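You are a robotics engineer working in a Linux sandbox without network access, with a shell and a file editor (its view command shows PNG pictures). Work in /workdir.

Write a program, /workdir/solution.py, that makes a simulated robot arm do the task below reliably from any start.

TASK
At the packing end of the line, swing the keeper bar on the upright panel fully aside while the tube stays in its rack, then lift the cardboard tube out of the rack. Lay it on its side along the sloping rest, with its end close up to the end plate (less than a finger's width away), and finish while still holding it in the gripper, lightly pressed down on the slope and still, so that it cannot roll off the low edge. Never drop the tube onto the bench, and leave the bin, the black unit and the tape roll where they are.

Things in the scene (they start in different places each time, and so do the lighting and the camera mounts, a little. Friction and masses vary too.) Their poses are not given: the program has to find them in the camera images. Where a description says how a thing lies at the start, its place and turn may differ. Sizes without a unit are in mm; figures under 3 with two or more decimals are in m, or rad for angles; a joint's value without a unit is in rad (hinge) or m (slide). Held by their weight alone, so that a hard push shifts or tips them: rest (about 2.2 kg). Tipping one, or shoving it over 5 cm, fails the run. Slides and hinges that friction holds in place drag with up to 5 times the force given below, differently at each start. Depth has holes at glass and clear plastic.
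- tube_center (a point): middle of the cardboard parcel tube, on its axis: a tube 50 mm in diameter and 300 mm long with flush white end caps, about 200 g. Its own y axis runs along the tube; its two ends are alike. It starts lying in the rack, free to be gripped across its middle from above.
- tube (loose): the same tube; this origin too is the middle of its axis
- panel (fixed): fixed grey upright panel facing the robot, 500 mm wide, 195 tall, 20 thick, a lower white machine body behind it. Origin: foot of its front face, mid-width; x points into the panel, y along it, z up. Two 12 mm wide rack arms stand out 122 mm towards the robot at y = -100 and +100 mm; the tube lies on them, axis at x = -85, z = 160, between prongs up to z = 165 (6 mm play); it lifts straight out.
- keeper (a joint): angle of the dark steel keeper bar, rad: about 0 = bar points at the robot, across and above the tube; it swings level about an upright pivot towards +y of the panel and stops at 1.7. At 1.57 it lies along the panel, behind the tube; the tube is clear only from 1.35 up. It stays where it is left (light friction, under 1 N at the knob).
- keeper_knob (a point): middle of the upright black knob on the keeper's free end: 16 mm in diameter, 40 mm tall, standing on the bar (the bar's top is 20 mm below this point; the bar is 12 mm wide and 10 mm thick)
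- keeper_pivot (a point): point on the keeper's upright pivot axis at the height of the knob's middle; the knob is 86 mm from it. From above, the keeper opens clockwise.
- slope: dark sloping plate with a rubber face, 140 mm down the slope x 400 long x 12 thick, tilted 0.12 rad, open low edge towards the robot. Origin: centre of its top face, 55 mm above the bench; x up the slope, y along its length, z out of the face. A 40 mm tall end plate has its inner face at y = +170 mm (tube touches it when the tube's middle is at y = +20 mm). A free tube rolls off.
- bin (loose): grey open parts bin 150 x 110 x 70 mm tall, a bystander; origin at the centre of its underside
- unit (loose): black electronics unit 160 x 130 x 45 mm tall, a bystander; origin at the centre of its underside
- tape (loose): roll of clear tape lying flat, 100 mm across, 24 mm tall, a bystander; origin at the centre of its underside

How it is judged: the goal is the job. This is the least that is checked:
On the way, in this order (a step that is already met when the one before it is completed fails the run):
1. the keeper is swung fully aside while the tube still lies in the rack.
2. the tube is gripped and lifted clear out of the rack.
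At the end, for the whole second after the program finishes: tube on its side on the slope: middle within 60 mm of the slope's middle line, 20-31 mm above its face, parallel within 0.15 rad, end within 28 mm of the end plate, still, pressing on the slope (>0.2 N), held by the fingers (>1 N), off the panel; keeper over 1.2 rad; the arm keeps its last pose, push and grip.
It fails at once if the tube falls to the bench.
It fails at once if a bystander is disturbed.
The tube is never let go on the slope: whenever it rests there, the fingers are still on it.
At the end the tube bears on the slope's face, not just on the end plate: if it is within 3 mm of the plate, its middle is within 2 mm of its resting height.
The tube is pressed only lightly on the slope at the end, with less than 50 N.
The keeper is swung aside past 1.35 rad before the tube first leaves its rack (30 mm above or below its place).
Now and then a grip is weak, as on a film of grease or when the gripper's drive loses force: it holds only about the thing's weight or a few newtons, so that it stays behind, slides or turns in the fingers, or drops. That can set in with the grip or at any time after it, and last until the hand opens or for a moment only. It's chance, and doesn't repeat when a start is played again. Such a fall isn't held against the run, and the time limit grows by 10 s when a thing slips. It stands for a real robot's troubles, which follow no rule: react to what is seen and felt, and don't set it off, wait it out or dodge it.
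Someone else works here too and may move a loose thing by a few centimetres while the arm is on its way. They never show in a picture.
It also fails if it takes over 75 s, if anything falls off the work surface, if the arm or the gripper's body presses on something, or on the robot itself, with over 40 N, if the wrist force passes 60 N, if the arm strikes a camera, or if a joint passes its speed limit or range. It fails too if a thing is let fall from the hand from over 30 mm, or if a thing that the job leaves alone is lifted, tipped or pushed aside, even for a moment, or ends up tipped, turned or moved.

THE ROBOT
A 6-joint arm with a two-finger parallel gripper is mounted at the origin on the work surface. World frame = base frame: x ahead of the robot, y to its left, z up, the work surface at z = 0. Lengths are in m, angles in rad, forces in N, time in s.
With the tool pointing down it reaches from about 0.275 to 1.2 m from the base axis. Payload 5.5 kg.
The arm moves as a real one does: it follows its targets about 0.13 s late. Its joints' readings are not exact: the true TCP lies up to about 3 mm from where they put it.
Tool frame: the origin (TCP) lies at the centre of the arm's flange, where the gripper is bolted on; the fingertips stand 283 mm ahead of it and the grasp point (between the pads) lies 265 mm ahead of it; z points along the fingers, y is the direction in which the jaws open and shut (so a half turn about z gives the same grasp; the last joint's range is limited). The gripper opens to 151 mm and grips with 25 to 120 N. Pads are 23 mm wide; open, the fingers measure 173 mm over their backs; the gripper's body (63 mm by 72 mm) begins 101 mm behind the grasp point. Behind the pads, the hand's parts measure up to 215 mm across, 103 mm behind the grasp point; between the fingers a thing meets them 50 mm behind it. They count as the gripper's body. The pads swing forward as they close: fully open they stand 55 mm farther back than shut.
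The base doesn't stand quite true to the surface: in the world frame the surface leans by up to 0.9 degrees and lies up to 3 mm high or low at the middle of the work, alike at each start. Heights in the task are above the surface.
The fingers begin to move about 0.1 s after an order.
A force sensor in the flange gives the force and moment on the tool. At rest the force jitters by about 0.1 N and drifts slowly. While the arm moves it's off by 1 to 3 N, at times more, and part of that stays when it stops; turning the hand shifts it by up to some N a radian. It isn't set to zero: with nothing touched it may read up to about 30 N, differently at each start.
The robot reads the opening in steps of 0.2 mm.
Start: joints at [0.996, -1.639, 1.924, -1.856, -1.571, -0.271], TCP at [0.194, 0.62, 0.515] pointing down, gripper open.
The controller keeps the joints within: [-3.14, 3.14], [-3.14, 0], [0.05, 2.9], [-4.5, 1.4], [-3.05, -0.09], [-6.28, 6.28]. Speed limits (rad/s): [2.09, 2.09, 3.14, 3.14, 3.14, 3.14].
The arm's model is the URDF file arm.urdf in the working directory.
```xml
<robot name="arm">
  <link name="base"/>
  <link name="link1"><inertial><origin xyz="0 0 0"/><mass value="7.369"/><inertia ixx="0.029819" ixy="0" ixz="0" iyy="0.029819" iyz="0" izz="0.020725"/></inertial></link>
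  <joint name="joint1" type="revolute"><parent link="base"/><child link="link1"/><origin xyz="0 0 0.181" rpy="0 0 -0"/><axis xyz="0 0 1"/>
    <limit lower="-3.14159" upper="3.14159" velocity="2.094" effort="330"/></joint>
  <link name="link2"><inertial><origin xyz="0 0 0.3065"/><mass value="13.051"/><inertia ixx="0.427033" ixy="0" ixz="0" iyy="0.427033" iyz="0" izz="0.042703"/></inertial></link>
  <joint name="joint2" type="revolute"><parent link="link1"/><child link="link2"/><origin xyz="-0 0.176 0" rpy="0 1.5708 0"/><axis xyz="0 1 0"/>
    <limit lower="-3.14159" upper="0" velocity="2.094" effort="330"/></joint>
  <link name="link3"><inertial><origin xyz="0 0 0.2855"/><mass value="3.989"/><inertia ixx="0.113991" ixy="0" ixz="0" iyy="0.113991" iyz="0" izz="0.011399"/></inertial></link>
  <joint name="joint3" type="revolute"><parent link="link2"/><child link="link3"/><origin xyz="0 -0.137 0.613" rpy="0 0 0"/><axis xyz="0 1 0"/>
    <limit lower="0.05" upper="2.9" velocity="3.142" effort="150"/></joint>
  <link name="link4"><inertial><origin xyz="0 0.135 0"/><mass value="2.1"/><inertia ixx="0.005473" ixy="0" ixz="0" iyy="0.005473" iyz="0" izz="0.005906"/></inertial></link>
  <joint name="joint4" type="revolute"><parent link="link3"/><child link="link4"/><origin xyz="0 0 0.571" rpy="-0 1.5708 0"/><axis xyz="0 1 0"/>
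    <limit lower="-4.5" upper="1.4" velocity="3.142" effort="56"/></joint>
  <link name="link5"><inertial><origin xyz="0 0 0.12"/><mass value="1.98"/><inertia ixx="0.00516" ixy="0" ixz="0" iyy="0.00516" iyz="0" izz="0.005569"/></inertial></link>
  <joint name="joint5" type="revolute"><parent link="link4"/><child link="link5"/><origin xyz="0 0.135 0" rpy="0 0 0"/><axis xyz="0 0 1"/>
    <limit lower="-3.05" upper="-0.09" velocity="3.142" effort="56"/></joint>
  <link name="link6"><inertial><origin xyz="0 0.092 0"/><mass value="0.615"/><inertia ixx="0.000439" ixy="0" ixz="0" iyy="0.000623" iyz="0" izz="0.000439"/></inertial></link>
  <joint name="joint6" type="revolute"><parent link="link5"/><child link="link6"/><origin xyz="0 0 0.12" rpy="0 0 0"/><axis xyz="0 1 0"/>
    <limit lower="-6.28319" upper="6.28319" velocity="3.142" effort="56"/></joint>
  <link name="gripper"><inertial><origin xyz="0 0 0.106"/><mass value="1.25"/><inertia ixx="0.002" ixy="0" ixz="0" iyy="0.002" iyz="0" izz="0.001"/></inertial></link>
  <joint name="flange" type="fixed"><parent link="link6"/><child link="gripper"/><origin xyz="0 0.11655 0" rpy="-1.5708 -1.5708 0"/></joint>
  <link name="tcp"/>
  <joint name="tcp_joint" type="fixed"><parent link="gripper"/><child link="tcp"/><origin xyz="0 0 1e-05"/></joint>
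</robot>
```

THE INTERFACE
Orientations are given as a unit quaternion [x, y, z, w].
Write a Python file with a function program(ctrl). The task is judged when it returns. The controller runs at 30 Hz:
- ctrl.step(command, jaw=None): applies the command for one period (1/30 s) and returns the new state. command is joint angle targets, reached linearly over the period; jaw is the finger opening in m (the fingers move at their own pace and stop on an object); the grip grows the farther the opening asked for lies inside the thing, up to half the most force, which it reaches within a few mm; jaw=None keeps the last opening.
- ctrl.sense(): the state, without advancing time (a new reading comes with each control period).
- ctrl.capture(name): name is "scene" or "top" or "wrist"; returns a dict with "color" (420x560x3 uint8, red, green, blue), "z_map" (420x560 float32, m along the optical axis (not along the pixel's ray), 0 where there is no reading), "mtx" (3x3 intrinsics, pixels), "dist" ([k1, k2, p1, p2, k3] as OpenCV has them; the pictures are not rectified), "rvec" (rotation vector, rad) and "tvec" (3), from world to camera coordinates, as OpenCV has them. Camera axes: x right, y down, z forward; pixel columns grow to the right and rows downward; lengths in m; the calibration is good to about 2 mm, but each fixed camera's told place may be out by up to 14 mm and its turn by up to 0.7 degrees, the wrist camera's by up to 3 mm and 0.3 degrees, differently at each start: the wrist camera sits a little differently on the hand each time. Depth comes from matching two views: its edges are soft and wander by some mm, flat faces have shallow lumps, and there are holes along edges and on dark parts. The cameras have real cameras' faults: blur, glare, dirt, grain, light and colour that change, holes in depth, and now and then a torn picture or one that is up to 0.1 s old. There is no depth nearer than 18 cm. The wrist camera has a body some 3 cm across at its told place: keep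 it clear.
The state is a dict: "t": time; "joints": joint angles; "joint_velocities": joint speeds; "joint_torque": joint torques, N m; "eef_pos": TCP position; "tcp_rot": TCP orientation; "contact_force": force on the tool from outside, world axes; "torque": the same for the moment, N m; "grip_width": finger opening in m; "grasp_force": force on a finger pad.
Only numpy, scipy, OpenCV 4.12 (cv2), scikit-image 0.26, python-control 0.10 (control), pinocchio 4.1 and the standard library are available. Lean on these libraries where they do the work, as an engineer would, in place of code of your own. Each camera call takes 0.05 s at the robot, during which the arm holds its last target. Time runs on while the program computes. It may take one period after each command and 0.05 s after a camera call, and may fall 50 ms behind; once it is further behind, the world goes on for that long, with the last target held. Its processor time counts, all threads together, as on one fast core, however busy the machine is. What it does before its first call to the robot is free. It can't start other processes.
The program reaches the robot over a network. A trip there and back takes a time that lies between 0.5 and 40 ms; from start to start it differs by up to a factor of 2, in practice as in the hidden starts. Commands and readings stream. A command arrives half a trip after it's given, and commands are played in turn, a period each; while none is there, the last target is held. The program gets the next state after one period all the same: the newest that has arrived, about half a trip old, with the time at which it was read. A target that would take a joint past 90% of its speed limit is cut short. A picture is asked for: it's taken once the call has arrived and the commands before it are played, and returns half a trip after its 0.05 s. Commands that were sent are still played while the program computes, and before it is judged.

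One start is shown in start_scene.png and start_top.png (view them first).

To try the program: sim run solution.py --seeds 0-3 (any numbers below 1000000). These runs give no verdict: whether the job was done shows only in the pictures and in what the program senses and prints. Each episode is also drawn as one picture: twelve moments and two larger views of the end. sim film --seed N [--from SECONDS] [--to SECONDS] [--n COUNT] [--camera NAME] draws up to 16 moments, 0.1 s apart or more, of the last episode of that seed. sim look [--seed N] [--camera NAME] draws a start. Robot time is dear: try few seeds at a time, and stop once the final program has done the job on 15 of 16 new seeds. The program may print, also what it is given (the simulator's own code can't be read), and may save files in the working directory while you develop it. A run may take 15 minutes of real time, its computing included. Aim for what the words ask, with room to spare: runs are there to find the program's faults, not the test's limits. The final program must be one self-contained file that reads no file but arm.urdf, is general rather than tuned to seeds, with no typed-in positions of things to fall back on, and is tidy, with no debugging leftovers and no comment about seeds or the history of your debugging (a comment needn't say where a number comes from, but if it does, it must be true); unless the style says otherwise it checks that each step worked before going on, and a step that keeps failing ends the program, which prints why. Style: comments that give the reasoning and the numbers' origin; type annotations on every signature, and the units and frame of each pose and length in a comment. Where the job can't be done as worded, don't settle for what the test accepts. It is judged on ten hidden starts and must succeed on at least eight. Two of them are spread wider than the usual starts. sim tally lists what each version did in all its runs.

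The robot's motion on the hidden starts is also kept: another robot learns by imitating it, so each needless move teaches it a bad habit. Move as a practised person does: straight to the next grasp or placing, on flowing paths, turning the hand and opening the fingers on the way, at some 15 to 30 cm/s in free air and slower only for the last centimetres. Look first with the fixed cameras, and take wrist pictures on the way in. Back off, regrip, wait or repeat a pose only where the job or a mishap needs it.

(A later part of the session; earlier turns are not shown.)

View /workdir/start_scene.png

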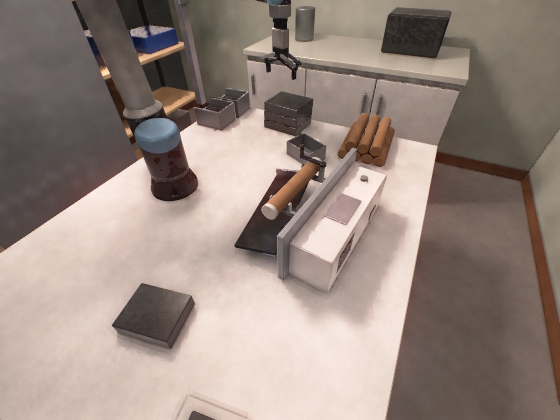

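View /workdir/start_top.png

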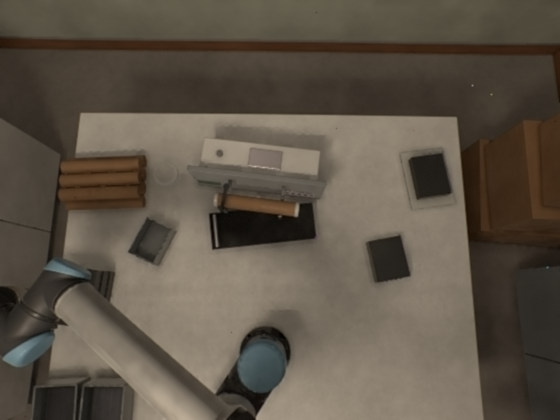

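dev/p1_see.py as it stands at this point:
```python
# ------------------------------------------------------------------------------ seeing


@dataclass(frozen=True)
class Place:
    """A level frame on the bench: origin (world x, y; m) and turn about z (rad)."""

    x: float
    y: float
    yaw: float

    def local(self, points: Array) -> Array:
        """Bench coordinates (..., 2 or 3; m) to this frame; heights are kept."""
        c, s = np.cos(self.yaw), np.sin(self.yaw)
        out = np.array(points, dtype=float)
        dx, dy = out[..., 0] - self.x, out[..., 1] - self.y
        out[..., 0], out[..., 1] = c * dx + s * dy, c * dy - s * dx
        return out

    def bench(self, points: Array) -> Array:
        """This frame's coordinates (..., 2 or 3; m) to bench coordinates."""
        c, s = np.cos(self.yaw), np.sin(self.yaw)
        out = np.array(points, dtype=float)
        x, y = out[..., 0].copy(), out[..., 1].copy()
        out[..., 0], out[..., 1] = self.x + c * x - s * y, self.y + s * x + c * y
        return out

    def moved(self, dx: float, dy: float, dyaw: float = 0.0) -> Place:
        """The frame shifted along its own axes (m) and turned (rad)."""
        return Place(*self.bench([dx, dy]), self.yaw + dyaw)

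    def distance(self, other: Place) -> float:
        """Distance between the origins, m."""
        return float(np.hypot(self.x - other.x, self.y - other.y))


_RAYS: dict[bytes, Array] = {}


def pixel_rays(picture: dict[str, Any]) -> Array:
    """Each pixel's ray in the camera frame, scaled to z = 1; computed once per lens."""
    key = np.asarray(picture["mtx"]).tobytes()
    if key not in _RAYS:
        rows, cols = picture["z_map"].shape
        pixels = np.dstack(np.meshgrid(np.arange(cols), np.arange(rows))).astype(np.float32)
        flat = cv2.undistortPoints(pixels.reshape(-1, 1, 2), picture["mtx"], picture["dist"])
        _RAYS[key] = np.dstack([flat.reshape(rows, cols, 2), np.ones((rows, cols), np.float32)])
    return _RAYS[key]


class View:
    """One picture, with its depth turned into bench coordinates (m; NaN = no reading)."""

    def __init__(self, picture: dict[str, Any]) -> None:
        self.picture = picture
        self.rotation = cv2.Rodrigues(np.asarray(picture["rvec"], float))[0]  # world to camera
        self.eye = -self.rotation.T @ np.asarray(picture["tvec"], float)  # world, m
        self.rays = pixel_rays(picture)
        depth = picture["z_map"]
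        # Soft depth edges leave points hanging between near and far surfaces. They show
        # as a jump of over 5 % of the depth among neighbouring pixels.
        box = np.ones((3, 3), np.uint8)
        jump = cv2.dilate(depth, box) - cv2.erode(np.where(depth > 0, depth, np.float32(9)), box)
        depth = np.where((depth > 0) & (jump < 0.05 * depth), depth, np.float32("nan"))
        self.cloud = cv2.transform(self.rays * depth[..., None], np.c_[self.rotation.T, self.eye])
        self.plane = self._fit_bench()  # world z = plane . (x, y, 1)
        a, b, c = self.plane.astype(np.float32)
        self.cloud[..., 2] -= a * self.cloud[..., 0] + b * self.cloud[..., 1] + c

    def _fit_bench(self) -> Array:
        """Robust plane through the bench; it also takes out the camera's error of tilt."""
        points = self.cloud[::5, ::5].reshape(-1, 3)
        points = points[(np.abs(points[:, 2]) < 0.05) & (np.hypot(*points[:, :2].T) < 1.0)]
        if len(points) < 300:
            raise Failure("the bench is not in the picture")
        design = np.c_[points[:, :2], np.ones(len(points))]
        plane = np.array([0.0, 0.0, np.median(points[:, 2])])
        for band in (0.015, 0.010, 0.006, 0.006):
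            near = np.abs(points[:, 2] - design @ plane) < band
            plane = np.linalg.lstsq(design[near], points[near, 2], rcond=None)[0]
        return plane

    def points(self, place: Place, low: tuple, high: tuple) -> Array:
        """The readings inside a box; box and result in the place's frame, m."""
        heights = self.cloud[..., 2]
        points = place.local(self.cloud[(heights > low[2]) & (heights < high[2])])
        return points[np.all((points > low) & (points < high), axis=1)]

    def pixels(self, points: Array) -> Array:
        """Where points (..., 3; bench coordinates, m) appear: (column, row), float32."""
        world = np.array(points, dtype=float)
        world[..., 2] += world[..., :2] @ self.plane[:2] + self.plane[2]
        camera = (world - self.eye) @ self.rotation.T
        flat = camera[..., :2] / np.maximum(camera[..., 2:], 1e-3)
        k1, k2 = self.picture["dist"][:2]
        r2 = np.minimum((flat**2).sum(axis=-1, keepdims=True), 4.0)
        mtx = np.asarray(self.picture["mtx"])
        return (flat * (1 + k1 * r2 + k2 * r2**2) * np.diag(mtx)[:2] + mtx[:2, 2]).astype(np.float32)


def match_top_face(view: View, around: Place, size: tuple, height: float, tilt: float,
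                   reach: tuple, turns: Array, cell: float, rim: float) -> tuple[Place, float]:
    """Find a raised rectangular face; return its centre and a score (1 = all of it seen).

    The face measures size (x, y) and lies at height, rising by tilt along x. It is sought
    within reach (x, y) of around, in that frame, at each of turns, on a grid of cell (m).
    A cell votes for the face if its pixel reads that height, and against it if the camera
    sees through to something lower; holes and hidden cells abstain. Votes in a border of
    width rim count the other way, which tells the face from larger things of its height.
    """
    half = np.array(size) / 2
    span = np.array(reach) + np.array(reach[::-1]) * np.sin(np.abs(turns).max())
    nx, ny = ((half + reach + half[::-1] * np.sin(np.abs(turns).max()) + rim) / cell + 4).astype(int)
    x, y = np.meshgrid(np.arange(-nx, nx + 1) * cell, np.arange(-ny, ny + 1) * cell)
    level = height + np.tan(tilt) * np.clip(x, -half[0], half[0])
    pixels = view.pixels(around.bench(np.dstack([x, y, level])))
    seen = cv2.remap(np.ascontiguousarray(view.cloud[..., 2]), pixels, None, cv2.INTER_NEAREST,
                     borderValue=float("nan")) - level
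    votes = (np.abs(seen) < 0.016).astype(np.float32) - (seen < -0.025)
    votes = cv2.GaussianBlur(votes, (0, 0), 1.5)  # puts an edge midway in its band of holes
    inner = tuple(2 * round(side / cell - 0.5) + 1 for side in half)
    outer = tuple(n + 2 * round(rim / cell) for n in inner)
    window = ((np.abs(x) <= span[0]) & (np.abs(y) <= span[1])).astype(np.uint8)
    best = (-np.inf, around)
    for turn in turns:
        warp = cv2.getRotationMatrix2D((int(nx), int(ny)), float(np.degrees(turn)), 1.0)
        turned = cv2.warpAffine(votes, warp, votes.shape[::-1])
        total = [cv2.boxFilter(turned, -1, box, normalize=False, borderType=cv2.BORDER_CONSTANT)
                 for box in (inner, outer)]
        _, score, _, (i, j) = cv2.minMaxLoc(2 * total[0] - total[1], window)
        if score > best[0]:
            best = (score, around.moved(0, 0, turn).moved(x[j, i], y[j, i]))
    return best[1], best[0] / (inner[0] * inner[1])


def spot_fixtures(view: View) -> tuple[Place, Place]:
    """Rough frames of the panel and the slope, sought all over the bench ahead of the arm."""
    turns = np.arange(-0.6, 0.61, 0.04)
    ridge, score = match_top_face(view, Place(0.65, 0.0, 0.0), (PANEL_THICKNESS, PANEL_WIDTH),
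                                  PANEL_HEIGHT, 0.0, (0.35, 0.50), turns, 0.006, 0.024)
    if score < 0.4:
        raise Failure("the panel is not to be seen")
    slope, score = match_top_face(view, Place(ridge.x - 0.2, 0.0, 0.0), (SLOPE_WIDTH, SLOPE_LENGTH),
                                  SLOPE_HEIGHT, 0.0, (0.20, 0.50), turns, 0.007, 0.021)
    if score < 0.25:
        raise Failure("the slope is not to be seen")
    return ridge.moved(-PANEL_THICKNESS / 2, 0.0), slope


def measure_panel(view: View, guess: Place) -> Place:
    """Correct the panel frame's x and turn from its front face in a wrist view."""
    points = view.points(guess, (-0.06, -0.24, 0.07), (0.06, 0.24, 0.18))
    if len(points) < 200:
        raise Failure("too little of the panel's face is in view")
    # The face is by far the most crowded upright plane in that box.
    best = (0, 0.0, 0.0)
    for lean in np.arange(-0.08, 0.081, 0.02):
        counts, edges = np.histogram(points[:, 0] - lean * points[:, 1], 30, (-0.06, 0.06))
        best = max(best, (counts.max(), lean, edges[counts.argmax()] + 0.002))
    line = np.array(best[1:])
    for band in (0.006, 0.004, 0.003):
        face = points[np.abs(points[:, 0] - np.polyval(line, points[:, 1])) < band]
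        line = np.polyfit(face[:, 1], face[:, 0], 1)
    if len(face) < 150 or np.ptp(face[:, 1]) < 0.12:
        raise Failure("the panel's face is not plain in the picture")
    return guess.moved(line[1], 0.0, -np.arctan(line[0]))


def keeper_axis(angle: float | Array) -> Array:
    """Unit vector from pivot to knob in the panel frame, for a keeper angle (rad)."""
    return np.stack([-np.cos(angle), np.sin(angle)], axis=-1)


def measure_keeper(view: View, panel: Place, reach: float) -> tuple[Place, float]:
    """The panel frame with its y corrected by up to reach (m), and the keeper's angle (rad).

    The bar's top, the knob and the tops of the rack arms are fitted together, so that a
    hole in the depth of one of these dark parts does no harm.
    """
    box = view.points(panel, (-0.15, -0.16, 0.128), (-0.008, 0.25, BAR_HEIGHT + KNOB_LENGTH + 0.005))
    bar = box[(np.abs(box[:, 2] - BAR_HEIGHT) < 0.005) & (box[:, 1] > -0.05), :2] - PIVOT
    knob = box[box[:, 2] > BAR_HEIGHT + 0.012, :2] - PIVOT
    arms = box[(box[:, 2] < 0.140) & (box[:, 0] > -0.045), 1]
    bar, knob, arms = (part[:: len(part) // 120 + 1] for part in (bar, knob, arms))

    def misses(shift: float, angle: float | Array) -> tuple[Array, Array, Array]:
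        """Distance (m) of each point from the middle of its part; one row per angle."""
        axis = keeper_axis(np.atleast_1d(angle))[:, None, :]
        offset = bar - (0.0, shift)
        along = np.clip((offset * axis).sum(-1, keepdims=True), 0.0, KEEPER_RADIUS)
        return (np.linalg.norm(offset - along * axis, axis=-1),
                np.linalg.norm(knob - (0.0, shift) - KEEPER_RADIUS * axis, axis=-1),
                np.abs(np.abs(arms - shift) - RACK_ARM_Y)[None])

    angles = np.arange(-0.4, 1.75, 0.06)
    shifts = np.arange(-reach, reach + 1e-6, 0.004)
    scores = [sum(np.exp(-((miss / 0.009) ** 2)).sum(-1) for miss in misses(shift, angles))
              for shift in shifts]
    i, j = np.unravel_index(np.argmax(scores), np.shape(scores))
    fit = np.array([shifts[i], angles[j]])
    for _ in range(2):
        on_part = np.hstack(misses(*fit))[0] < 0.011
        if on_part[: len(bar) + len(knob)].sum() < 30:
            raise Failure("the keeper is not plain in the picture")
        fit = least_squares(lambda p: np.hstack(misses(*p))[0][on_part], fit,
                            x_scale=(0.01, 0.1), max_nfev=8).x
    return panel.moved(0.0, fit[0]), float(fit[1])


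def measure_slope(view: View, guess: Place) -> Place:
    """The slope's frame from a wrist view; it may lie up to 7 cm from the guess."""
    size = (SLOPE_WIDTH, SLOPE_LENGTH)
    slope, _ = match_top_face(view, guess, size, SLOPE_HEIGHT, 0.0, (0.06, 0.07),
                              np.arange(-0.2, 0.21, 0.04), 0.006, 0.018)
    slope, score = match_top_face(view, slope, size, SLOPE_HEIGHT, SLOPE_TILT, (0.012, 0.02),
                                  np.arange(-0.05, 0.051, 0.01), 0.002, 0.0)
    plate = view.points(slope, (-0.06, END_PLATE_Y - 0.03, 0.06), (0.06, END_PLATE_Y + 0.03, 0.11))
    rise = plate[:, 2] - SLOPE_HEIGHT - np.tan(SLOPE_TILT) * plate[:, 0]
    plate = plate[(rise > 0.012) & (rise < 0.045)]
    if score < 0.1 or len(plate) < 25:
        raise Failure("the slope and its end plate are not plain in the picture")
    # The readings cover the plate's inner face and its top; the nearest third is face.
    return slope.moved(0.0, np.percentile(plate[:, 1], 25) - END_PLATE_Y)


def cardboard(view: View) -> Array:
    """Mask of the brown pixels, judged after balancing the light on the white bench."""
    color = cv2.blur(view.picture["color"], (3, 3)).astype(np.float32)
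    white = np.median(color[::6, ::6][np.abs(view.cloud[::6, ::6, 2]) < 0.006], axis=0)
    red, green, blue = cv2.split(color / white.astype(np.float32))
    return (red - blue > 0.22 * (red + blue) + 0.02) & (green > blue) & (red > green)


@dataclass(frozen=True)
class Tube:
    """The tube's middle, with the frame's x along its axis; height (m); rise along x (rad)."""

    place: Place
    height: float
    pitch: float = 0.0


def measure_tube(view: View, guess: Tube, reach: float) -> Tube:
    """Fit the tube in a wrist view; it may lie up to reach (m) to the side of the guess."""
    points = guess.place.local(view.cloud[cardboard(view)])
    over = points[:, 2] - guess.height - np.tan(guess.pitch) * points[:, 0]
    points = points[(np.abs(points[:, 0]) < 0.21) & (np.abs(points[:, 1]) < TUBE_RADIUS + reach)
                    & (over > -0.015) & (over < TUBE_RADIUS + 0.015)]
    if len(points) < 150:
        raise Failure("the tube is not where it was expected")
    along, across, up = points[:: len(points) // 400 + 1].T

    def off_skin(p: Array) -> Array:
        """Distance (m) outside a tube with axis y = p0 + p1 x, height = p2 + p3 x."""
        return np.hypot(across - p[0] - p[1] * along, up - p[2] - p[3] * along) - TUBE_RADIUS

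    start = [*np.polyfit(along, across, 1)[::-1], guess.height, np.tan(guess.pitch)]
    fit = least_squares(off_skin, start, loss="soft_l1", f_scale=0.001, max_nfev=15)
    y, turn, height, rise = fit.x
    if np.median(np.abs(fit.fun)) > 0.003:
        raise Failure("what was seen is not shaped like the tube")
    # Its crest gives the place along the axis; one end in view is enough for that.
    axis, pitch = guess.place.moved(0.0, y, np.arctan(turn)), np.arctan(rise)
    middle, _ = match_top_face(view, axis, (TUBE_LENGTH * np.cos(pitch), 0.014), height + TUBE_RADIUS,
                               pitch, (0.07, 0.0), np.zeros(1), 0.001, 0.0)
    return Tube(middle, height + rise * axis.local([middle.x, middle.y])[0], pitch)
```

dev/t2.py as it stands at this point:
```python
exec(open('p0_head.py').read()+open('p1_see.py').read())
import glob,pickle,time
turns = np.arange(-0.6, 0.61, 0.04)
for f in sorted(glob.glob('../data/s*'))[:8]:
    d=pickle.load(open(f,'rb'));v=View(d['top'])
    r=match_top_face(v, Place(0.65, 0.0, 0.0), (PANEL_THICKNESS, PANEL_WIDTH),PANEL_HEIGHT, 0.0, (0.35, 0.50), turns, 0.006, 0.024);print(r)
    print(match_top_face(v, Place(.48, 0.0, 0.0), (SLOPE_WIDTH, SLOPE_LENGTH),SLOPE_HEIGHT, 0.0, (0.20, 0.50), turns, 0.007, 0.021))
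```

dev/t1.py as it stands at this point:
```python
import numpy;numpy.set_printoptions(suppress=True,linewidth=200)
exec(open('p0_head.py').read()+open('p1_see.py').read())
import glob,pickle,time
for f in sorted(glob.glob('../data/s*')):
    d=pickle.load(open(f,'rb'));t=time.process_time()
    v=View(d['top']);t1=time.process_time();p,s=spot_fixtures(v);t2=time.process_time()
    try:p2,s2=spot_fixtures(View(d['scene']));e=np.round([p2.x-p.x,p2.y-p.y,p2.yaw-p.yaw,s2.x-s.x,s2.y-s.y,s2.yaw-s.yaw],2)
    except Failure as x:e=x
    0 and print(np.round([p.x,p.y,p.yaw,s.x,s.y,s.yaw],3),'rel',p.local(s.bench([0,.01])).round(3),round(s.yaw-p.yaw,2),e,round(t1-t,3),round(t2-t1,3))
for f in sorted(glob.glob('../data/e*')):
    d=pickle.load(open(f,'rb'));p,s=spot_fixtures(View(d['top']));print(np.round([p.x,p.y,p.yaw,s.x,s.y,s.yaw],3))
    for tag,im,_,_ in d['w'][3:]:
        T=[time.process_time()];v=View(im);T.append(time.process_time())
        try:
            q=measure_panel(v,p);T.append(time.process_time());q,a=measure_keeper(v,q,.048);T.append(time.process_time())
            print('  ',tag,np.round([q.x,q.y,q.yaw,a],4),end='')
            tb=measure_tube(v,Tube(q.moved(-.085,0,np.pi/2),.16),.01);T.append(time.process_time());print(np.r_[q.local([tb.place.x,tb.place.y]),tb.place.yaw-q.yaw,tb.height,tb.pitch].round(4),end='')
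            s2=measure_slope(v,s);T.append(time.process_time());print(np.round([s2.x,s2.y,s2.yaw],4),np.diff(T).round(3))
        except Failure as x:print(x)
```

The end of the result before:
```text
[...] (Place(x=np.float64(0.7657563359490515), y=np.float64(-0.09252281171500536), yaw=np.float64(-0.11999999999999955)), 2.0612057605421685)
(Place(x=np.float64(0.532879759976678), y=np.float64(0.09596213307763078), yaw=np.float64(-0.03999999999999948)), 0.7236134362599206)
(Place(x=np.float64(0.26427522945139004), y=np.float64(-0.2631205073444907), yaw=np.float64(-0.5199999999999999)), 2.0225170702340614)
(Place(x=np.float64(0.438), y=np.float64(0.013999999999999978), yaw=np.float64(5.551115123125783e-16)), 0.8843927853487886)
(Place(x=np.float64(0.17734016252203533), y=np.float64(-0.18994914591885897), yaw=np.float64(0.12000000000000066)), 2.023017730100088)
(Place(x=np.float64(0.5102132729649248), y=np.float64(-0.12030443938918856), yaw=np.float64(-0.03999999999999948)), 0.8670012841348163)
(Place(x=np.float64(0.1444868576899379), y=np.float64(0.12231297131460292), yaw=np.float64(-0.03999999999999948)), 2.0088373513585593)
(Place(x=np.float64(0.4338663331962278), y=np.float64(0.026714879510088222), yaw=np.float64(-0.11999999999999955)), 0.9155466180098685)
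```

```bash
cd /workdir/dev; python3 - <<'E'
s=open('p1_see.py').read()
i=s.index("        total = [cv2.boxFilter");j=s.index("def spot_fixtures")
s=s[:i]+'''        scores = cv2.boxFilter(turned, -1, inner, borderType=cv2.BORDER_CONSTANT)
        if rim:
            share = np.prod(inner) / np.prod(outer)
            whole = cv2.boxFilter(turned, -1, outer, borderType=cv2.BORDER_CONSTANT)
            scores = (scores - (whole - share * scores) / (1 - share)) / 2
        _, score, _, (i, j) = cv2.minMaxLoc(scores, window)
        if score > best[1]:
            best = (around.moved(0, 0, turn).moved(x[j, i], y[j, i]), score)
    return best


'''+s[j:]
s=s.replace("best = (-np.inf, around)","best = (around, -np.inf)")
open('p1_see.py','w').write(s)
E
sed -i 's/\[:8\]//; s/;print(r)/;print(round(r[1],2),end=" ")/; s/print(match_top_face(v, Place(.48\(.*\))$/print(round(match_top_face(v, Place(.48\1[1],2),end=" | ")/' t2.py; python3 t2.py; echo; OMP_NUM_THREADS=1 python3 t1.py
```

```text
0.43 0.67 | 0.43 0.71 | 0.46 0.65 | 0.47 0.7 | 0.45 0.53 | 0.42 0.6 | 0.45 0.64 | 0.47 0.66 | 0.44 0.69 | 0.42 0.66 | 0.44 0.55 | 0.46 0.66 | 0.42 0.72 | 0.44 0.68 | 0.44 0.68 | 0.44 0.67 | 0.44 0.51 | 0.38 0.5 | 0.43 0.72 | 0.44 0.49 | 0.44 0.74 | 0.45 0.66 | 0.46 0.71 | 0.44 0.62 | 0.42 0.69 | 0.44 0.47 | 0.44 0.48 | 0.42 0.53 | 0.4 0.66 | 0.44 0.52 | 0.45 0.66 | 0.43 0.71 | 0.48 0.67 | 0.43 0.6 | 0.43 0.53 | 0.46 0.65 | 
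Traceback (most recent call last):
  File "/workdir/dev/t1.py", line 6, in <module>
    v=View(d['top']);t1=time.process_time();p,s=spot_fixtures(v);t2=time.process_time()
                                                ~~~~~~~~~~~~~^^^
  File "<string>", line 188, in spot_fixtures
Failure: the panel is not to be seen
```

```bash
cd /workdir/dev; sed -i 's/if score < 0.4:/if score < 0.3:/' p1_see.py;  OMP_NUM_THREADS=1 python3 t1.py
```

```text
[ 0.592  0.008 -0.04   0.437  0.014  0.   ]
   a [ 0.591   0.0162 -0.0748 -0.0154][-0.0848 -0.004   1.5637  0.1582  0.0018][ 0.4412  0.013  -0.04  ] [0.032 0.005 0.021 0.015 0.015]
   b [ 0.5908  0.0183 -0.0727 -0.0452][-0.0848 -0.005   1.5601  0.1583  0.0033][ 0.4412  0.0125 -0.04  ] [0.007 0.005 0.019 0.013 0.015]
   c [ 0.5916  0.0186 -0.071   0.0007][-0.0845 -0.005   1.5608  0.1584  0.0015][ 0.4413  0.0151 -0.04  ] [0.007 0.004 0.019 0.013 0.016]
   d [ 0.593   0.0214 -0.0727 -0.0049][-0.0891  0.002   1.5262  0.1615 -0.0302][ 0.4383  0.0197 -0.07  ] [0.007 0.003 0.015 0.015 0.017]
   e [ 0.5956  0.0189 -0.0739 -0.0341][-0.0848 -0.006   1.5618  0.1583 -0.0002][ 0.4377  0.0127 -0.11  ] [0.009 0.005 0.018 0.011 0.012]
[ 0.637 -0.077 -0.12   0.534  0.095 -0.04 ]
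   a [ 0.6489 -0.0775 -0.1164  0.1702][-0.0842 -0.005   1.567   0.1602  0.0012][ 0.542  0.089 -0.04 ] [0.007 0.004 0.017 0.013 0.015]
   b [ 0.6491 -0.0755 -0.1151  0.1594][-0.0848 -0.006   1.566   0.1601 -0.    ][ 0.54    0.0894 -0.04  ] [0.006 0.004 0.016 0.01  0.012]
   c [ 0.6487 -0.0772 -0.1162  0.2017][-0.0847 -0.005   1.5661  0.1601 -0.0003][ 0.54    0.0892 -0.04  ] [0.006 0.003 0.019 0.013 0.014]
   d [ 0.6481 -0.0746 -0.1146  0.2004][-0.0843  0.002   1.5768  0.1606 -0.0042][ 0.5404  0.0916 -0.04  ] [0.006 0.003 0.012 0.012 0.013]
   e [ 0.6496 -0.076  -0.1167  0.1866][-0.0847 -0.003   1.5602  0.1601  0.0016]the slope and its end plate are not plain in the picture
[ 0.665 -0.141 -0.12   0.453  0.012  0.08 ]
   a [ 0.6678 -0.1468 -0.134   0.1011][-0.0845  0.008   1.5737  0.16    0.0007][0.4513 0.0099 0.08  ] [0.007 0.004 0.022 0.014 0.016]
   b [ 0.6674 -0.1472 -0.1336  0.1069][-0.0846  0.008   1.5774  0.16    0.0002][0.4513 0.0103 0.08  ] [0.008 0.005 0.021 0.014 0.018]
   c [ 0.6664 -0.1496 -0.1344  0.1364][-0.0844  0.014   1.573   0.16    0.0012][0.4494 0.0091 0.08  ] [0.008 0.004 0.021 0.014 0.016]
   d [ 0.664  -0.1457 -0.1325  0.1   ][-0.0846  0.02    1.5731  0.1609 -0.0066][0.4494 0.011  0.07  ] [0.007 0.004 0.014 0.012 0.016]
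   e [ 0.6662 -0.1482 -0.1329  0.1116][-0.0843  0.012   1.5721  0.16   -0.0006][0.4514 0.0088 0.08  ] [0.007 0.006 0.026 0.012 0.016]
[ 0.678 -0.094  0.08   0.495  0.091 -0.08 ]
the keeper is not plain in the picture
   b [ 0.6917 -0.1183  0.0908  0.1058][-0.0855 -0.004   1.5694  0.1602  0.0004][ 0.5119  0.0646 -0.06  ] [0.006 0.004 0.009 0.012 0.011]
   c [ 0.6899 -0.1195  0.0915  0.1369][-0.0856 -0.002   1.5696  0.1603  0.0007][ 0.5106  0.0634 -0.06  ] [0.006 0.003 0.015 0.011 0.012]
   d [ 0.686  -0.1158  0.09    0.1247][-0.0831  0.003   1.5929  0.1657 -0.0434][ 0.5072  0.0667 -0.06  ] [0.006 0.003 0.012 0.011 0.013]
   e [ 0.6885 -0.1178  0.0909  0.1112][-0.0854 -0.002   1.5679  0.1603  0.0014]the slope and its end plate are not plain in the picture
[ 0.694 -0.154  0.04   0.476 -0.063  0.   ]
   a [ 0.7004 -0.1508  0.0001  0.1337][-0.0858 -0.003   1.563   0.1595  0.0018][ 0.4767 -0.0515 -0.04  ] [0.007 0.004 0.021 0.014 0.016]
   b [ 0.6998 -0.1506  0.0018  0.1301][-0.0856 -0.005   1.5596  0.1595  0.0012][ 0.4766 -0.0518 -0.04  ] [0.007 0.005 0.023 0.014 0.017]
   c [ 0.6992 -0.1511  0.0008  0.1598][-0.0855 -0.003   1.5623  0.1597  0.0004][ 0.4746 -0.0517 -0.04  ] [0.008 0.004 0.02  0.014 0.017]
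   d [ 0.6979 -0.1486  0.0024  0.1571][-0.0856  0.003   1.5657  0.1598 -0.001 ][ 0.4755 -0.0474 -0.04  ] [0.008 0.004 0.016 0.013 0.016]
   e [ 0.7    -0.1507 -0.0006  0.1485][-0.0853 -0.002   1.5647  0.1595  0.0009][ 0.4767 -0.0508 -0.04  ] [0.007 0.006 0.023 0.009 0.009]
[ 0.722 -0.069 -0.12   0.532  0.049  0.   ]
   a [ 0.7161 -0.0679 -0.1172  0.0435][-0.0845  0.007   1.5604  0.159  -0.0003][ 0.524   0.0457 -0.04  ] [0.005 0.003 0.015 0.011 0.013]
   b [ 0.7158 -0.0679 -0.1189  0.0349][-0.084   0.003   1.5576  0.1592  0.0006][ 0.524   0.0455 -0.04  ] [0.006 0.004 0.017 0.013 0.014]
   c [ 0.7156 -0.07   -0.1186  0.0606][-0.0845  0.006   1.5616  0.1593 -0.0003][ 0.524   0.0447 -0.04  ] [0.006 0.003 0.015 0.012 0.023]
   d [ 0.7137 -0.0676 -0.1168 -0.0013][-0.0884  0.011   1.5305  0.1607 -0.0128][ 0.5221  0.0467 -0.04  ] [0.004 0.002 0.009 0.009 0.009]
   e [ 0.7156 -0.0713 -0.12    0.0453][-0.0844  0.006   1.5572  0.1593 -0.0003][ 0.5239  0.0427 -0.04  ] [0.004 0.003 0.014 0.007 0.008]
```

```bash
cd /workdir/dev; cat > t3.py <<'E'
exec(open('p0_head.py').read()+open('p1_see.py').read())
import glob,pickle,time
import matplotlib; matplotlib.use('Agg'); import matplotlib.pyplot as plt
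fig,ax=plt.subplots(2,6,figsize=(22,16))
for k,f in enumerate(sorted(glob.glob('../data/e*'))):
    d=pickle.load(open(f,'rb'));p,s=spot_fixtures(View(d['top']))
    for r,i in enumerate((4,7)):
        v=View(d['w'][i][1])
        try:s2=measure_slope(v,s)
        except Failure:pass
        P=v.points(s2,(-.13,-.25,-.01),(.13,.25,.11));P=P[np.argsort(P[:,2])]
        a=ax[r,k];a.scatter(P[:,0],P[:,1],c=P[:,2],s=4,cmap='turbo',vmin=0,vmax=.11);a.plot([-.07,.07,.07,-.07,-.07],[-.2,-.2,.2,.2,-.2],'k',lw=.7);a.plot([-.07,.07],[.17,.17],'k',lw=.7);a.set_aspect(1)
plt.tight_layout();plt.savefig('../v.png',dpi=90)
E
python3 t3.py
```

View /workdir/v.png

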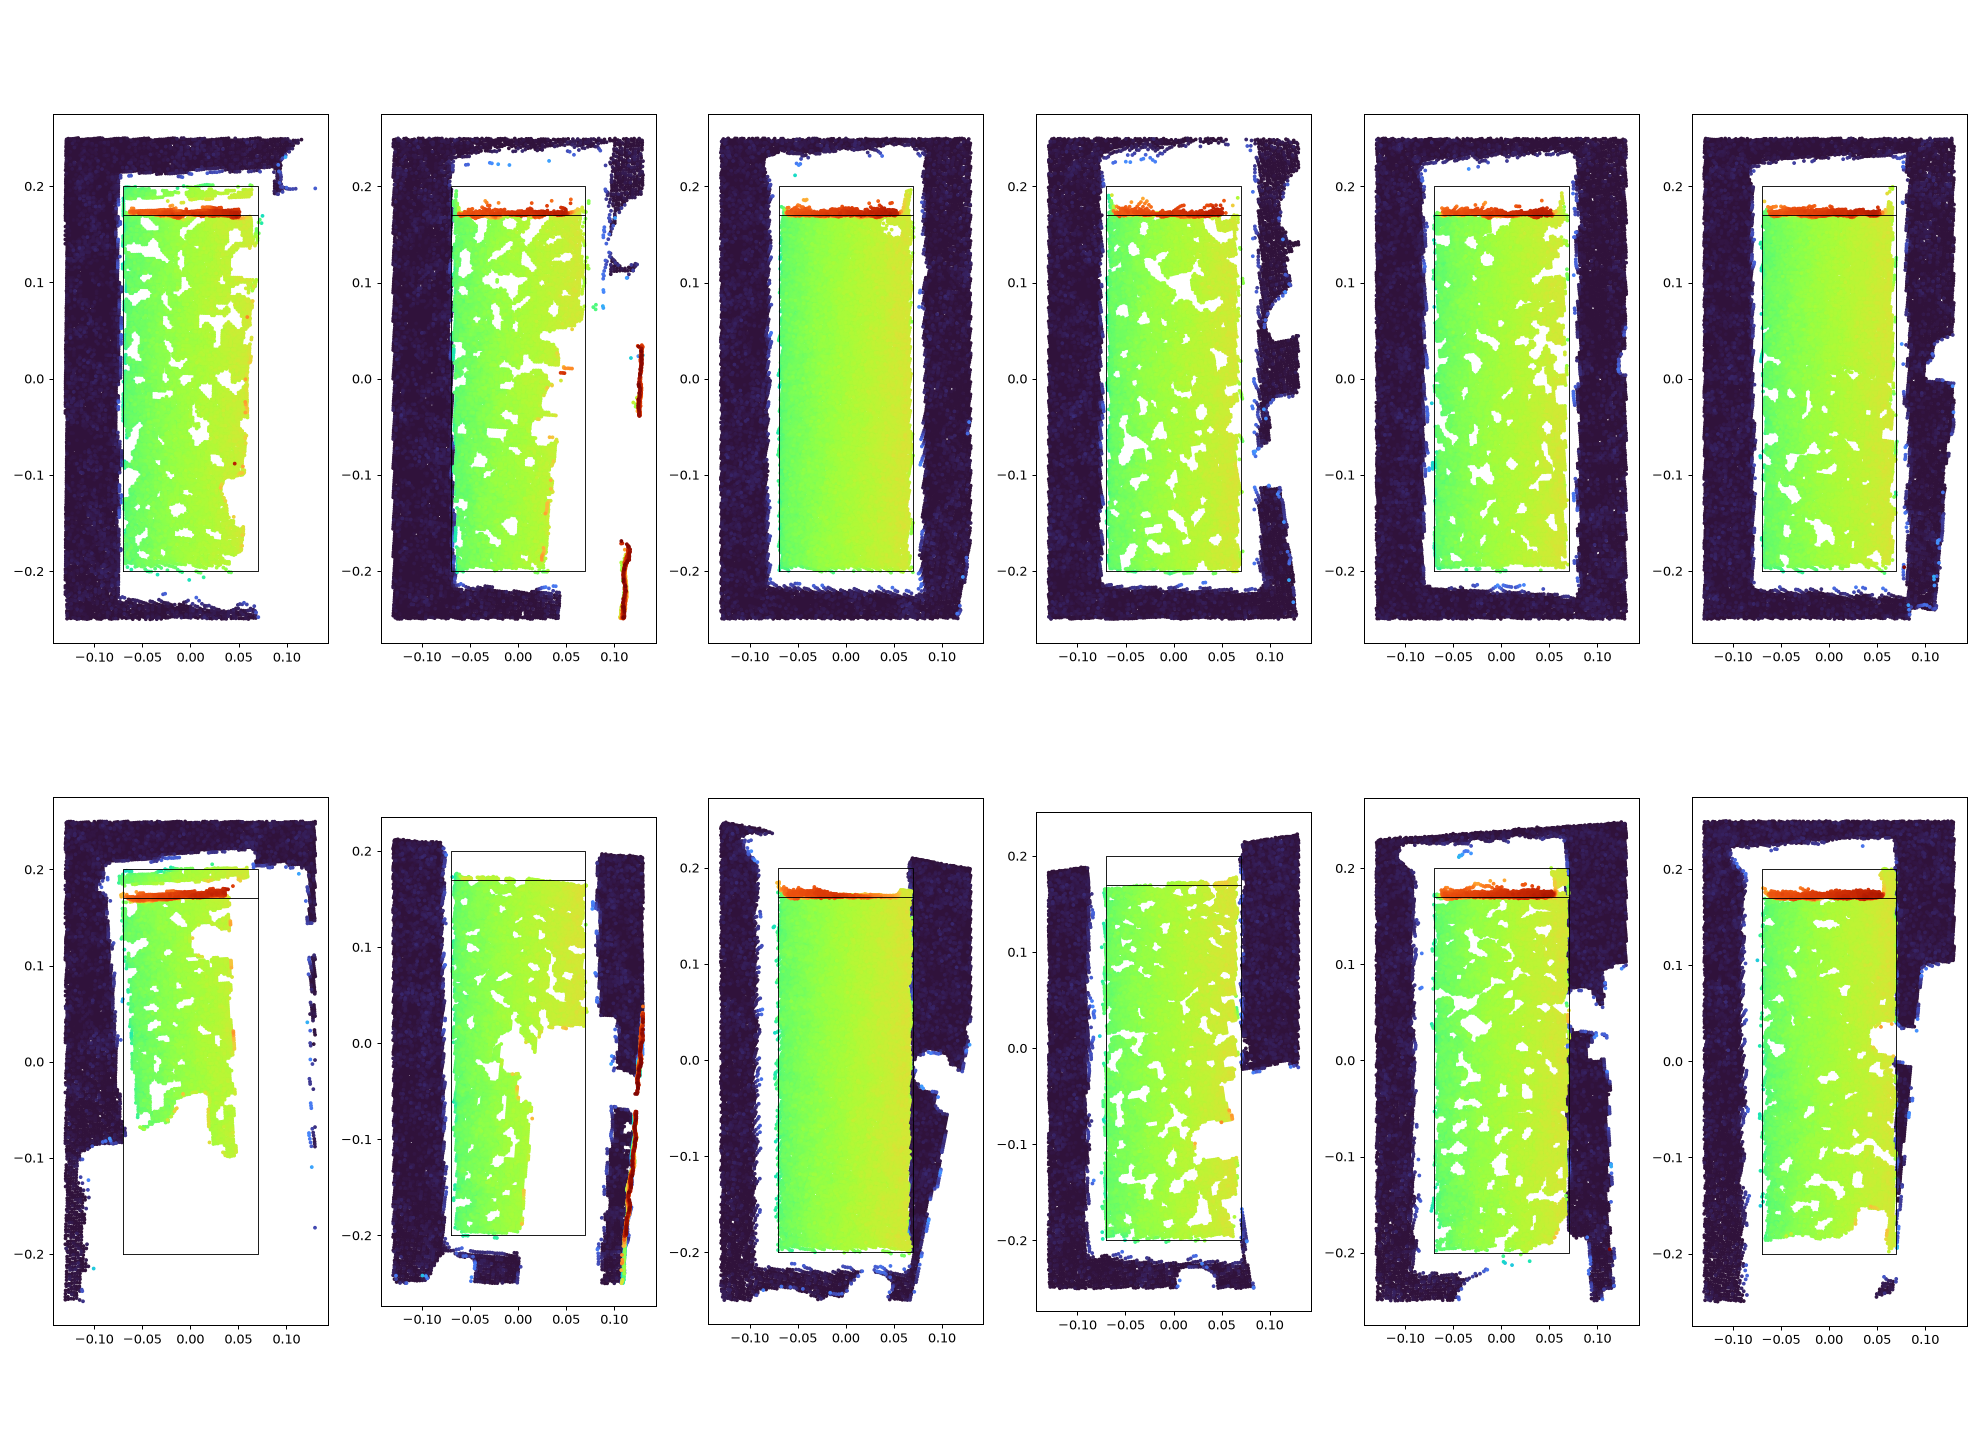

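```bash
cd /workdir/dev; sed -i 's/np.arange(-0.2, 0.21, 0.04), 0.006, 0.018)/np.arange(-0.2, 0.21, 0.04), 0.006, 0.0)/' p1_see.py
cat > p2_move.py <<'E'
# ------------------------------------------------------------------------------ moving
#
# A hand pose is [x, y, z, yaw, lean, pitch]: the grasp point in the world (m), then the
# heading of the tool's x (the camera's side), the lean of the wrist to the left of that
# heading, and the rise of the tool's x (rad). With no lean or pitch it points straight down.

PERIOD = 1 / 30  # s
FREE_SPEED, NEAR_SPEED, CREEP_SPEED = 0.28, 0.16, 0.02  # m/s
TURN_SPEED = 1.1  # rad/s; with the base's share the last joint stays under 2/3 of its limit
CRASH_FORCE = 25.0  # N; well above the sensor's errors, well below the 40 N that fail


class Bump(Failure):
    """The hand met more force than the move allowed."""


class Slip(Failure):
    """The tube is no longer properly between the fingers."""


def hand_rotation(pose: Array) -> Array:
    """Tool-to-world rotation matrix of a hand pose."""
    return Rotation.from_euler("ZXY", [pose[3], -pose[4], -pose[5]]).as_matrix() * (1, -1, -1)


@dataclass
class Stroke:
    """One smooth move. Strokes add up, so overlapping ones blend into a flowing path."""

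    shape: Callable[[float], Array]  # change of the hand pose at a share (0..1) of the way
    cruise: float  # time it would take at full speed, s
    ramp: float  # time to reach full speed, and to lose it, s
    age: float = 0.0  # s

    def left(self) -> float:
        """Time still to go, s."""
        return self.cruise + self.ramp - self.age

    def offset(self) -> Array:
        """The change of pose so far; the speed rises and falls along half a cosine."""
        def covered(t: float) -> float:
            u = np.clip(t / self.ramp, 0.0, 1.0)
            return self.ramp * (u - np.sin(np.pi * u) / np.pi) / 2 + max(t - self.ramp, 0.0)

        return self.shape((covered(self.age) - covered(self.age - self.cruise)) / self.cruise)


class Arm:
    """Plays strokes at the control rate and watches the wrist force and the grip."""

    def __init__(self, ctrl: Any) -> None:
        self.model = pin.buildModelFromUrdf("arm.urdf")
        self.data = self.model.createData()
        self.tcp = self.model.getFrameId("tcp")
        self.ctrl = ctrl
        self.state = ctrl.sense()
        self.joints = np.array(self.state["joints"], float)
        self.strokes: list[Stroke] = []
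        self.base = self.pose = np.zeros(6)  # finished strokes; the pose last commanded
        self.halt()
        self.jaw: float | None = None  # opening asked for, m
        self.held_width: float | None = None  # opening on the tube while it is held, m
        self.force_limit = CRASH_FORCE
        self.readings = deque([self._tool_force()], maxlen=12)
        self.tare()

    def _tool_force(self) -> Array:
        """Raw wrist force in the tool frame (N), in which the sensor's offset is steady."""
        return Rotation.from_quat(self.state["tcp_rot"]).inv().apply(self.state["contact_force"])

    def tare(self) -> None:
        """Take the last 0.4 s as free of contact."""
        self.bias = np.median(self.readings, axis=0)

    def force(self) -> Array:
        """Contact force on the hand, world frame, N."""
        return Rotation.from_quat(self.state["tcp_rot"]).apply(self.readings[-1] - self.bias)

    def measured(self) -> Array:
        """The hand pose that the joints report."""
        rotation = Rotation.from_quat(self.state["tcp_rot"]).as_matrix()
        angles = Rotation.from_matrix(rotation * (1, -1, -1)).as_euler("ZXY") * (1, -1, -1)
        angles[0] = self.pose[3] + (angles[0] - self.pose[3] + np.pi) % (2 * np.pi) - np.pi
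        return np.r_[self.state["eef_pos"] + GRASP_REACH * rotation[:, 2], angles]

    def goal(self) -> Array:
        """The hand pose once all strokes have ended."""
        return self.base + sum(stroke.shape(1.0) for stroke in self.strokes)

    def solve(self, pose: Array, joints: Array) -> Array:
        """Joint angles for a hand pose, by Newton steps from the given ones."""
        rotation = hand_rotation(pose)
        target = pin.SE3(rotation, pose[:3] - GRASP_REACH * rotation[:, 2])
        for _ in range(20):
            pin.framesForwardKinematics(self.model, self.data, joints)
            error = pin.log6(self.data.oMf[self.tcp].actInv(target)).vector
            if np.abs(error).max() < 1e-6:
                low, high = self.model.lowerPositionLimit, self.model.upperPositionLimit
                if np.all((joints > low + 0.03) & (joints < high - 0.03)):
                    return joints
                break
            jacobian = pin.computeFrameJacobian(self.model, self.data, joints, self.tcp)
            joints = joints + np.linalg.solve(jacobian, error)
        raise Failure("the hand would leave the arm's reach")

    def tick(self) -> None:
        """Advance one control period. Called between bits of computing to keep moving."""
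        for stroke in self.strokes:
            stroke.age += PERIOD
        self.base = self.base + sum(s.shape(1.0) for s in self.strokes if s.left() <= 0)
        self.strokes = [s for s in self.strokes if s.left() > 0]
        self.pose = self.base + sum(s.offset() for s in self.strokes)
        self.joints = self.solve(self.pose, self.joints)
        self.state = self.ctrl.step(self.joints, self.jaw)
        self.readings.append(self._tool_force())
        push = np.linalg.norm(self.force())
        if push > self.force_limit:
            self.halt()
            self.force_limit = max(CRASH_FORCE, push) + 10.0  # leaves room to back away
            raise Bump(f"the hand met {push:.0f} N where it expected none")
        # The fingers close in once the tube's widest line has passed their tips.
        if self.held_width is not None and self.state["grip_width"] < self.held_width - 0.004:
            self.held_width = None
            raise Slip("the tube slipped out of the fingers")

    def move(self, goal: Array, speed: float, ramp: float) -> Stroke:
        """Start a straight stroke from the present goal to a new one (m/s; s)."""
        change = goal - self.goal()
        cruise = max(np.linalg.norm(change[:3]) / speed, np.abs(change[3:]).max() / TURN_SPEED, ramp)
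        self.strokes.append(Stroke(lambda share: share * change, cruise, ramp))
        return self.strokes[-1]

    def move_level(self, goal: Array, speed: float, ramp: float) -> Stroke:
        """Like move, but leaving the world z alone."""
        return self.move(np.r_[goal[:2], self.goal()[2], goal[3:]], speed, ramp)

    def move_z(self, z: float, speed: float, ramp: float) -> Stroke:
        """Like move, but changing only the world z (m)."""
        goal = self.goal()
        goal[2] = z
        return self.move(goal, speed, ramp)

    def until(self, done: Callable[[], bool], timeout: float = 10.0) -> bool:
        """Keep going until done() holds or timeout (s) has passed; tell which it was."""
        for _ in range(round(timeout / PERIOD)):
            if done():
                return True
            self.tick()
        return done()

    def finish(self, lead: float = 0.0) -> None:
        """Keep going until lead (s) before the last stroke ends."""
        self.until(lambda: all(stroke.left() <= lead for stroke in self.strokes))

    def halt(self) -> None:
        """Stay where the hand really is; the commands run 0.13 s ahead of that."""
        self.strokes = []
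        self.base = self.pose = self.measured()

    def look(self, camera: str = "wrist") -> View:
        """Take a picture without breaking off the strokes."""
        view = View(self.ctrl.capture(camera))
        self.tick()
        return view


E
cat > p3_job.py <<'E'
# ----------------------------------------------------------------------------- the job

GRIP_REACH = 0.263  # tube axis ahead of the flange: 16 mm inside the tips, which so clear the slope
END_GAP = 0.010  # aimed gap to the end plate, midway between touching and a finger's width
KEEPER_OPEN = np.pi / 2  # along the panel: 0.22 rad past clearing the tube, 0.13 short of its stop
FORK_OPENING = 0.036  # the knob sits loosely in it, so an error in the arc builds up no force
LOOK_OPENING = 0.100  # wide enough for the camera to see the keeper between the fingers
TUBE_OPENING = 0.074  # 12 mm to spare on each side of the tube
GRIP_OPENING = 0.038  # far enough inside the tube for the full grip
PRESS_FORCE = 8.0  # N; light, yet clear of the sensor's error of up to 3 N
CARRY_HEIGHT = 0.225  # tube axis: its underside is then 35 mm above the prongs
MARGIN = 0.010  # kept between the rack and the hand or the tube


@dataclass(frozen=True)
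class Laying:
    """How the tube is to be laid down."""

    up_slope: float  # its axis, slope frame x, m
    lean: float  # of the hand towards the robot, rad
    grip: float  # of the hand from the tube's middle towards the end plate, m
    stand_off: float  # how far down the slope from there it must be lowered to miss the rack, m

    def tube(self, slope: Place) -> Tube:
        """Where the tube then lies."""
        height = SLOPE_HEIGHT + self.up_slope * np.tan(SLOPE_TILT) + TUBE_RADIUS / np.cos(SLOPE_TILT)
        return Tube(slope.moved(self.up_slope, END_PLATE_Y - END_GAP - TUBE_LENGTH / 2, np.pi / 2), height)


def plan_laying(panel: Place, slope: Place, grips: Array) -> Laying:
    """Choose the plainest way of laying the tube that keeps clear of the rack.

    That is on the slope's middle line, hand square to the slope, gripping the middle. Where
    the slope reaches under the rack, the tube goes lower down, the hand leans further back,
    and last the grip (one of grips, m) shifts so that the hand passes beside a rack arm.
    """
    up, lean, grip = np.meshgrid(np.arange(0.0, -0.0481, -0.004),
                                 SLOPE_TILT + np.array([0.0, 0.05, 0.10]), grips)
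    middle_y = END_PLATE_Y - END_GAP - TUBE_LENGTH / 2
    hand = panel.local(slope.bench(np.stack([up, middle_y + grip], axis=-1)))
    turn = slope.yaw - panel.yaw
    # On the tube the knuckles are the hand's widest part: 57 mm out (half of 50 mm, plus the
    # 32 mm by which they stand out beyond an open pad), 52 mm behind the grasp point.
    knuckle = hand[..., 0] + 0.057 * np.cos(lean) - 0.052 * np.sin(lean)
    room = PIVOT[0] - 0.012 - knuckle  # to the keeper's hub and the open bar
    stand_off = np.zeros_like(room)
    for arm_y in (-RACK_ARM_Y, RACK_ARM_Y):
        apart = arm_y - hand[..., 1]
        beside = np.abs(apart) - RACK_ARM_WIDTH / 2 - 0.025  # the linkage is under 50 mm thick
        room = np.minimum(room, np.maximum(beside, -RACK_ARM_REACH - knuckle))
        under = hand[..., 0] - np.tan(turn) * apart + TUBE_RADIUS + RACK_ARM_REACH + MARGIN
        spans_arm = np.abs(apart - -grip) < TUBE_LENGTH / 2 + 0.025
        stand_off = np.maximum(stand_off, under * spans_arm)
    cost = (-up + 0.2 * (lean - SLOPE_TILT) + 3 * np.abs(grip) + 3 * stand_off
            + 30 * np.maximum(MARGIN - room, 0) + 0.8 * np.maximum(2 * MARGIN - room, 0) * 2)
    best = np.unravel_index(cost.argmin(), cost.shape)
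    return Laying(up[best], lean[best], grip[best], stand_off[best])


class Job:
    """The steps of the task and what is known of the scene."""

    def __init__(self, arm: Arm) -> None:
        self.arm = arm
        view = arm.look("top")
        self.panel, self.slope = spot_fixtures(view)
        self.plane = np.zeros(3)

    def hand_pose(self, place: Place, height: float, lean: float = 0.0, pitch: float = 0.0) -> Array:
        z = height + self.plane @ (place.x, place.y, 1.0)
        return np.array([place.x, place.y, z, place.yaw, lean, pitch])

    def at_knob(self, angle: float, heading: float, height: float) -> Array:
        return self.hand_pose(self.panel.moved(*(PIVOT + KEEPER_RADIUS * keeper_axis(angle)), heading), height)

    def run(self) -> None:
        arm = self.arm
        arm.jaw = LOOK_OPENING
        over = self.at_knob(0.1, np.pi - 0.1, 0.34)
        arm.move_z(over[2], 0.06, 0.6)
        arm.move_level(over, FREE_SPEED, 0.6)
        arm.finish(0.4)
        arm.move_z(0.29, NEAR_SPEED, 0.45)
        arm.finish(0.6)
        view = arm.look()
        self.plane = view.plane
        self.panel = measure_panel(view, self.panel)
        self.panel, angle = measure_keeper(view, self.panel, 0.048)
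        arm.tick()
        print('1', self.panel, angle)
        heading = np.pi - angle
        height = BAR_HEIGHT + 0.028
        knob = self.at_knob(angle, heading, height)
        arm.jaw = FORK_OPENING
        arm.tare(); arm.force_limit = 15
        arm.move_level(knob, NEAR_SPEED, 0.25)
        arm.tick()
        self.slope = measure_slope(view, self.slope)
        print(self.slope)
        arm.finish(0.45) if 0 else None
        arm.tick()
        arm.move_z(knob[2], NEAR_SPEED, 0.4)
        arm.finish(0.2)
        end = KEEPER_OPEN + (FORK_OPENING / 2 - KNOB_RADIUS) / KEEPER_RADIUS
        arm.strokes.append(Stroke(lambda s: self.at_knob(angle + s * (end - angle), heading + s * (np.pi / 2 - heading), height) - knob,
                                  (heading - np.pi / 2) / TURN_SPEED, 0.35))
        arm.finish(0.1)
        tube = Tube(self.panel.moved(RACK_AXIS_X, 0.0, np.pi / 2), RACK_AXIS_HEIGHT)
        over = self.hand_pose(tube.place, 0.28)
        arm.move_z(over[2], NEAR_SPEED, 0.35)
        arm.finish(0.6)
        arm.jaw = TUBE_OPENING
        arm.move_level(over, FREE_SPEED, 0.45)
        arm.finish(0.35)
        arm.move_z(over[2] - 0.045, NEAR_SPEED, 0.4)
        arm.finish(0.6)
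        view = arm.look()
        self.plane = view.plane
        tube = measure_tube(view, tube, 0.01)
        arm.tick()
        panel = measure_panel(view, self.panel)
        panel, angle = measure_keeper(view, panel, 0.008)
        print('2', panel, angle, tube, panel.local([tube.place.x, tube.place.y]))
        self.panel = panel
        arm.tick()
        laying = plan_laying(self.panel, self.slope, np.arange(-0.04, 0.041, 0.005))
        print(laying)
        grasp = self.hand_pose(tube.place.moved(laying.grip, 0), tube.height + GRIP_REACH - GRASP_REACH)
        arm.tare()
        arm.move_level(grasp, NEAR_SPEED, 0.25)
        arm.move_z(grasp[2], NEAR_SPEED, 0.4)
        arm.finish(0.05)
        arm.jaw = GRIP_OPENING
        arm.force_limit = CRASH_FORCE + 10
        arm.until(lambda: arm.state["grasp_force"] > 40, 1.0)
        arm.tick()
        arm.held_width = arm.state["grip_width"]
        print('grip', arm.state["grip_width"], arm.state["grasp_force"], arm.force())
        arm.move_z(grasp[2] + CARRY_HEIGHT - tube.height, NEAR_SPEED, 0.35)
        arm.finish(0.25)
        view = arm.look()
        lay = laying.tube(self.slope)
        down = self.hand_pose(lay.place.moved(laying.grip, 0), lay.height - 0.002, laying.lean)
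        arm.move_level(down, FREE_SPEED, 0.45)
        arm.finish(0.1)
        view = arm.look()
        try:
            self.slope = measure_slope(view, self.slope)
        except Failure as e:
            print(e)
        print('3', self.slope)
        self.plane = view.plane
        lay = laying.tube(self.slope)
        down = self.hand_pose(lay.place.moved(laying.grip, 0), lay.height - 0.002, laying.lean)
        arm.move_level(down, NEAR_SPEED, 0.25)
        arm.move_z(down[2] + 0.012, 0.2, 0.4)
        arm.finish(0.2)
        arm.move_z(down[2] - 0.016, CREEP_SPEED, 0.2)
        arm.tare()
        ok = arm.until(lambda: arm.force()[2] > 4.5, 2.0)
        arm.halt()
        print('contact', ok, arm.measured() - down)
        for _ in range(40):
            arm.base[2] += np.clip(0.0003 * (arm.force()[2] - PRESS_FORCE), -0.01, 0.01) * PERIOD
            arm.tick()
        arm.look()


def program(ctrl: Any) -> None:
    Job(Arm(ctrl)).run()
E
cat > rec_tail.py <<'E'

import pickle as _pk, os as _os
_program=program
class _Rec:
    def __init__(s,c): s.c=c;s.log=[];s.pics=[];s.hook=None
    def sense(s): return s.c.sense()
    def step(s,q,jaw=None):
        if s.hook: jaw=s.hook(s,jaw)
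        st=s.c.step(q,jaw);s.log.append((np.array(q),jaw,st));return st
    def capture(s,n):
        st=s.c.sense();im=s.c.capture(n);s.pics.append((n,st,im));return im
def program(ctrl):
    np.set_printoptions(suppress=True,precision=4,legacy='1.25')
    r=_Rec(ctrl);r.hook=globals().get('HOOK')
    try:_program(r)
    finally:
        k=abs(int(sum(r.pics[0][2]['tvec']*[1e4,1e5,1e6])))%100000
        print('rec',k)
        _pk.dump((r.log,r.pics[:28]),open(f'/workdir/data/r{k}.pkl','wb'))
E
cat > build.sh <<'E'
cd /workdir/dev; cat p0_head.py p1_see.py p2_move.py p3_job.py > ../solution.py; cat ../solution.py rec_tail.py > rec.py
E
sh build.sh; cd ..; sim run dev/rec.py --seeds 0,3
```

```text
seed 0: ran (14.17 s, 0.08 s of it while the program computed)
  peaks (forces smoothed over 0.04 s; joint_speed as a share of its limit): {'wrist_N': 27.17, 'joint_speed': 0.4}
  printed:
    1 Place(x=0.6671535833248295, y=-0.14729805509682617, yaw=-0.13299766335037025) 0.11130398418703122
    Place(x=0.4513075551994576, y=0.009932832092326545, yaw=0.08000000000000065)
    2 Place(x=0.6656292160474186, y=-0.14962003699170515, yaw=-0.13271497899361417) 1.5870360936803902 Tube(place=Place(x=0.5840281439944296, y=-0.12407017589633723, yaw=1.4432093639065644), height=0.16003779429577772, pitch=-0.000883103102345959) [-0.0843  0.0145]
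    Laying(up_slope=0.0, lean=0.12, grip=-2.0816681711721685e-17, stand_off=-0.0)
    grip 0.047488 61.29131332039833 [1.651  1.0542 3.8319]
    3 Place(x=0.44745463625460813, y=0.007938157350909376, yaw=0.08000000000000068)
    contact True [ 0.     -0.      0.0051 -0.     -0.     -0.    ]
    rec 70371
seed 3: ran (14.76 s, 0.41 s of it while the program computed)
  peaks (forces smoothed over 0.04 s; joint_speed as a share of its limit): {'wrist_N': 21.63, 'joint_speed': 0.41}; upsets: ['rest was moved 25 mm at 4.1 s']
  printed:
    1 Place(x=0.6998785933493504, y=-0.1524478924900141, yaw=0.0019121550788299274) 0.15663814341721424
    Place(x=0.4766392363783234, y=-0.05202347975617489, yaw=-0.03999999999999942)
    2 Place(x=0.6996741131587313, y=-0.15267070649798697, yaw=0.00012068488878476456) 1.5692623325149144 Tube(place=Place(x=0.6145096161097031, y=-0.15261113141236962, yaw=1.5665890255281367), height=0.15962626628203333, pitch=-0.0014432792779102638) [-0.0852  0.0001]
    Laying(up_slope=0.0, lean=0.12, grip=-2.0816681711721685e-17, stand_off=-0.0)
    grip 0.047264 61.215112656354904 [0.2526 0.8113 4.274 ]
    3 Place(x=0.4614925245561337, y=-0.0303826110268767, yaw=-0.03999999999999938)
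    contact True [-0.0001  0.      0.0003 -0.     -0.0002  0.0001]
    rec 6900
seed 0 drawn, picture: /workdir/pics/film_46_0.png
seed 3 drawn, picture: /workdir/pics/film_46_3.png
2 run
```

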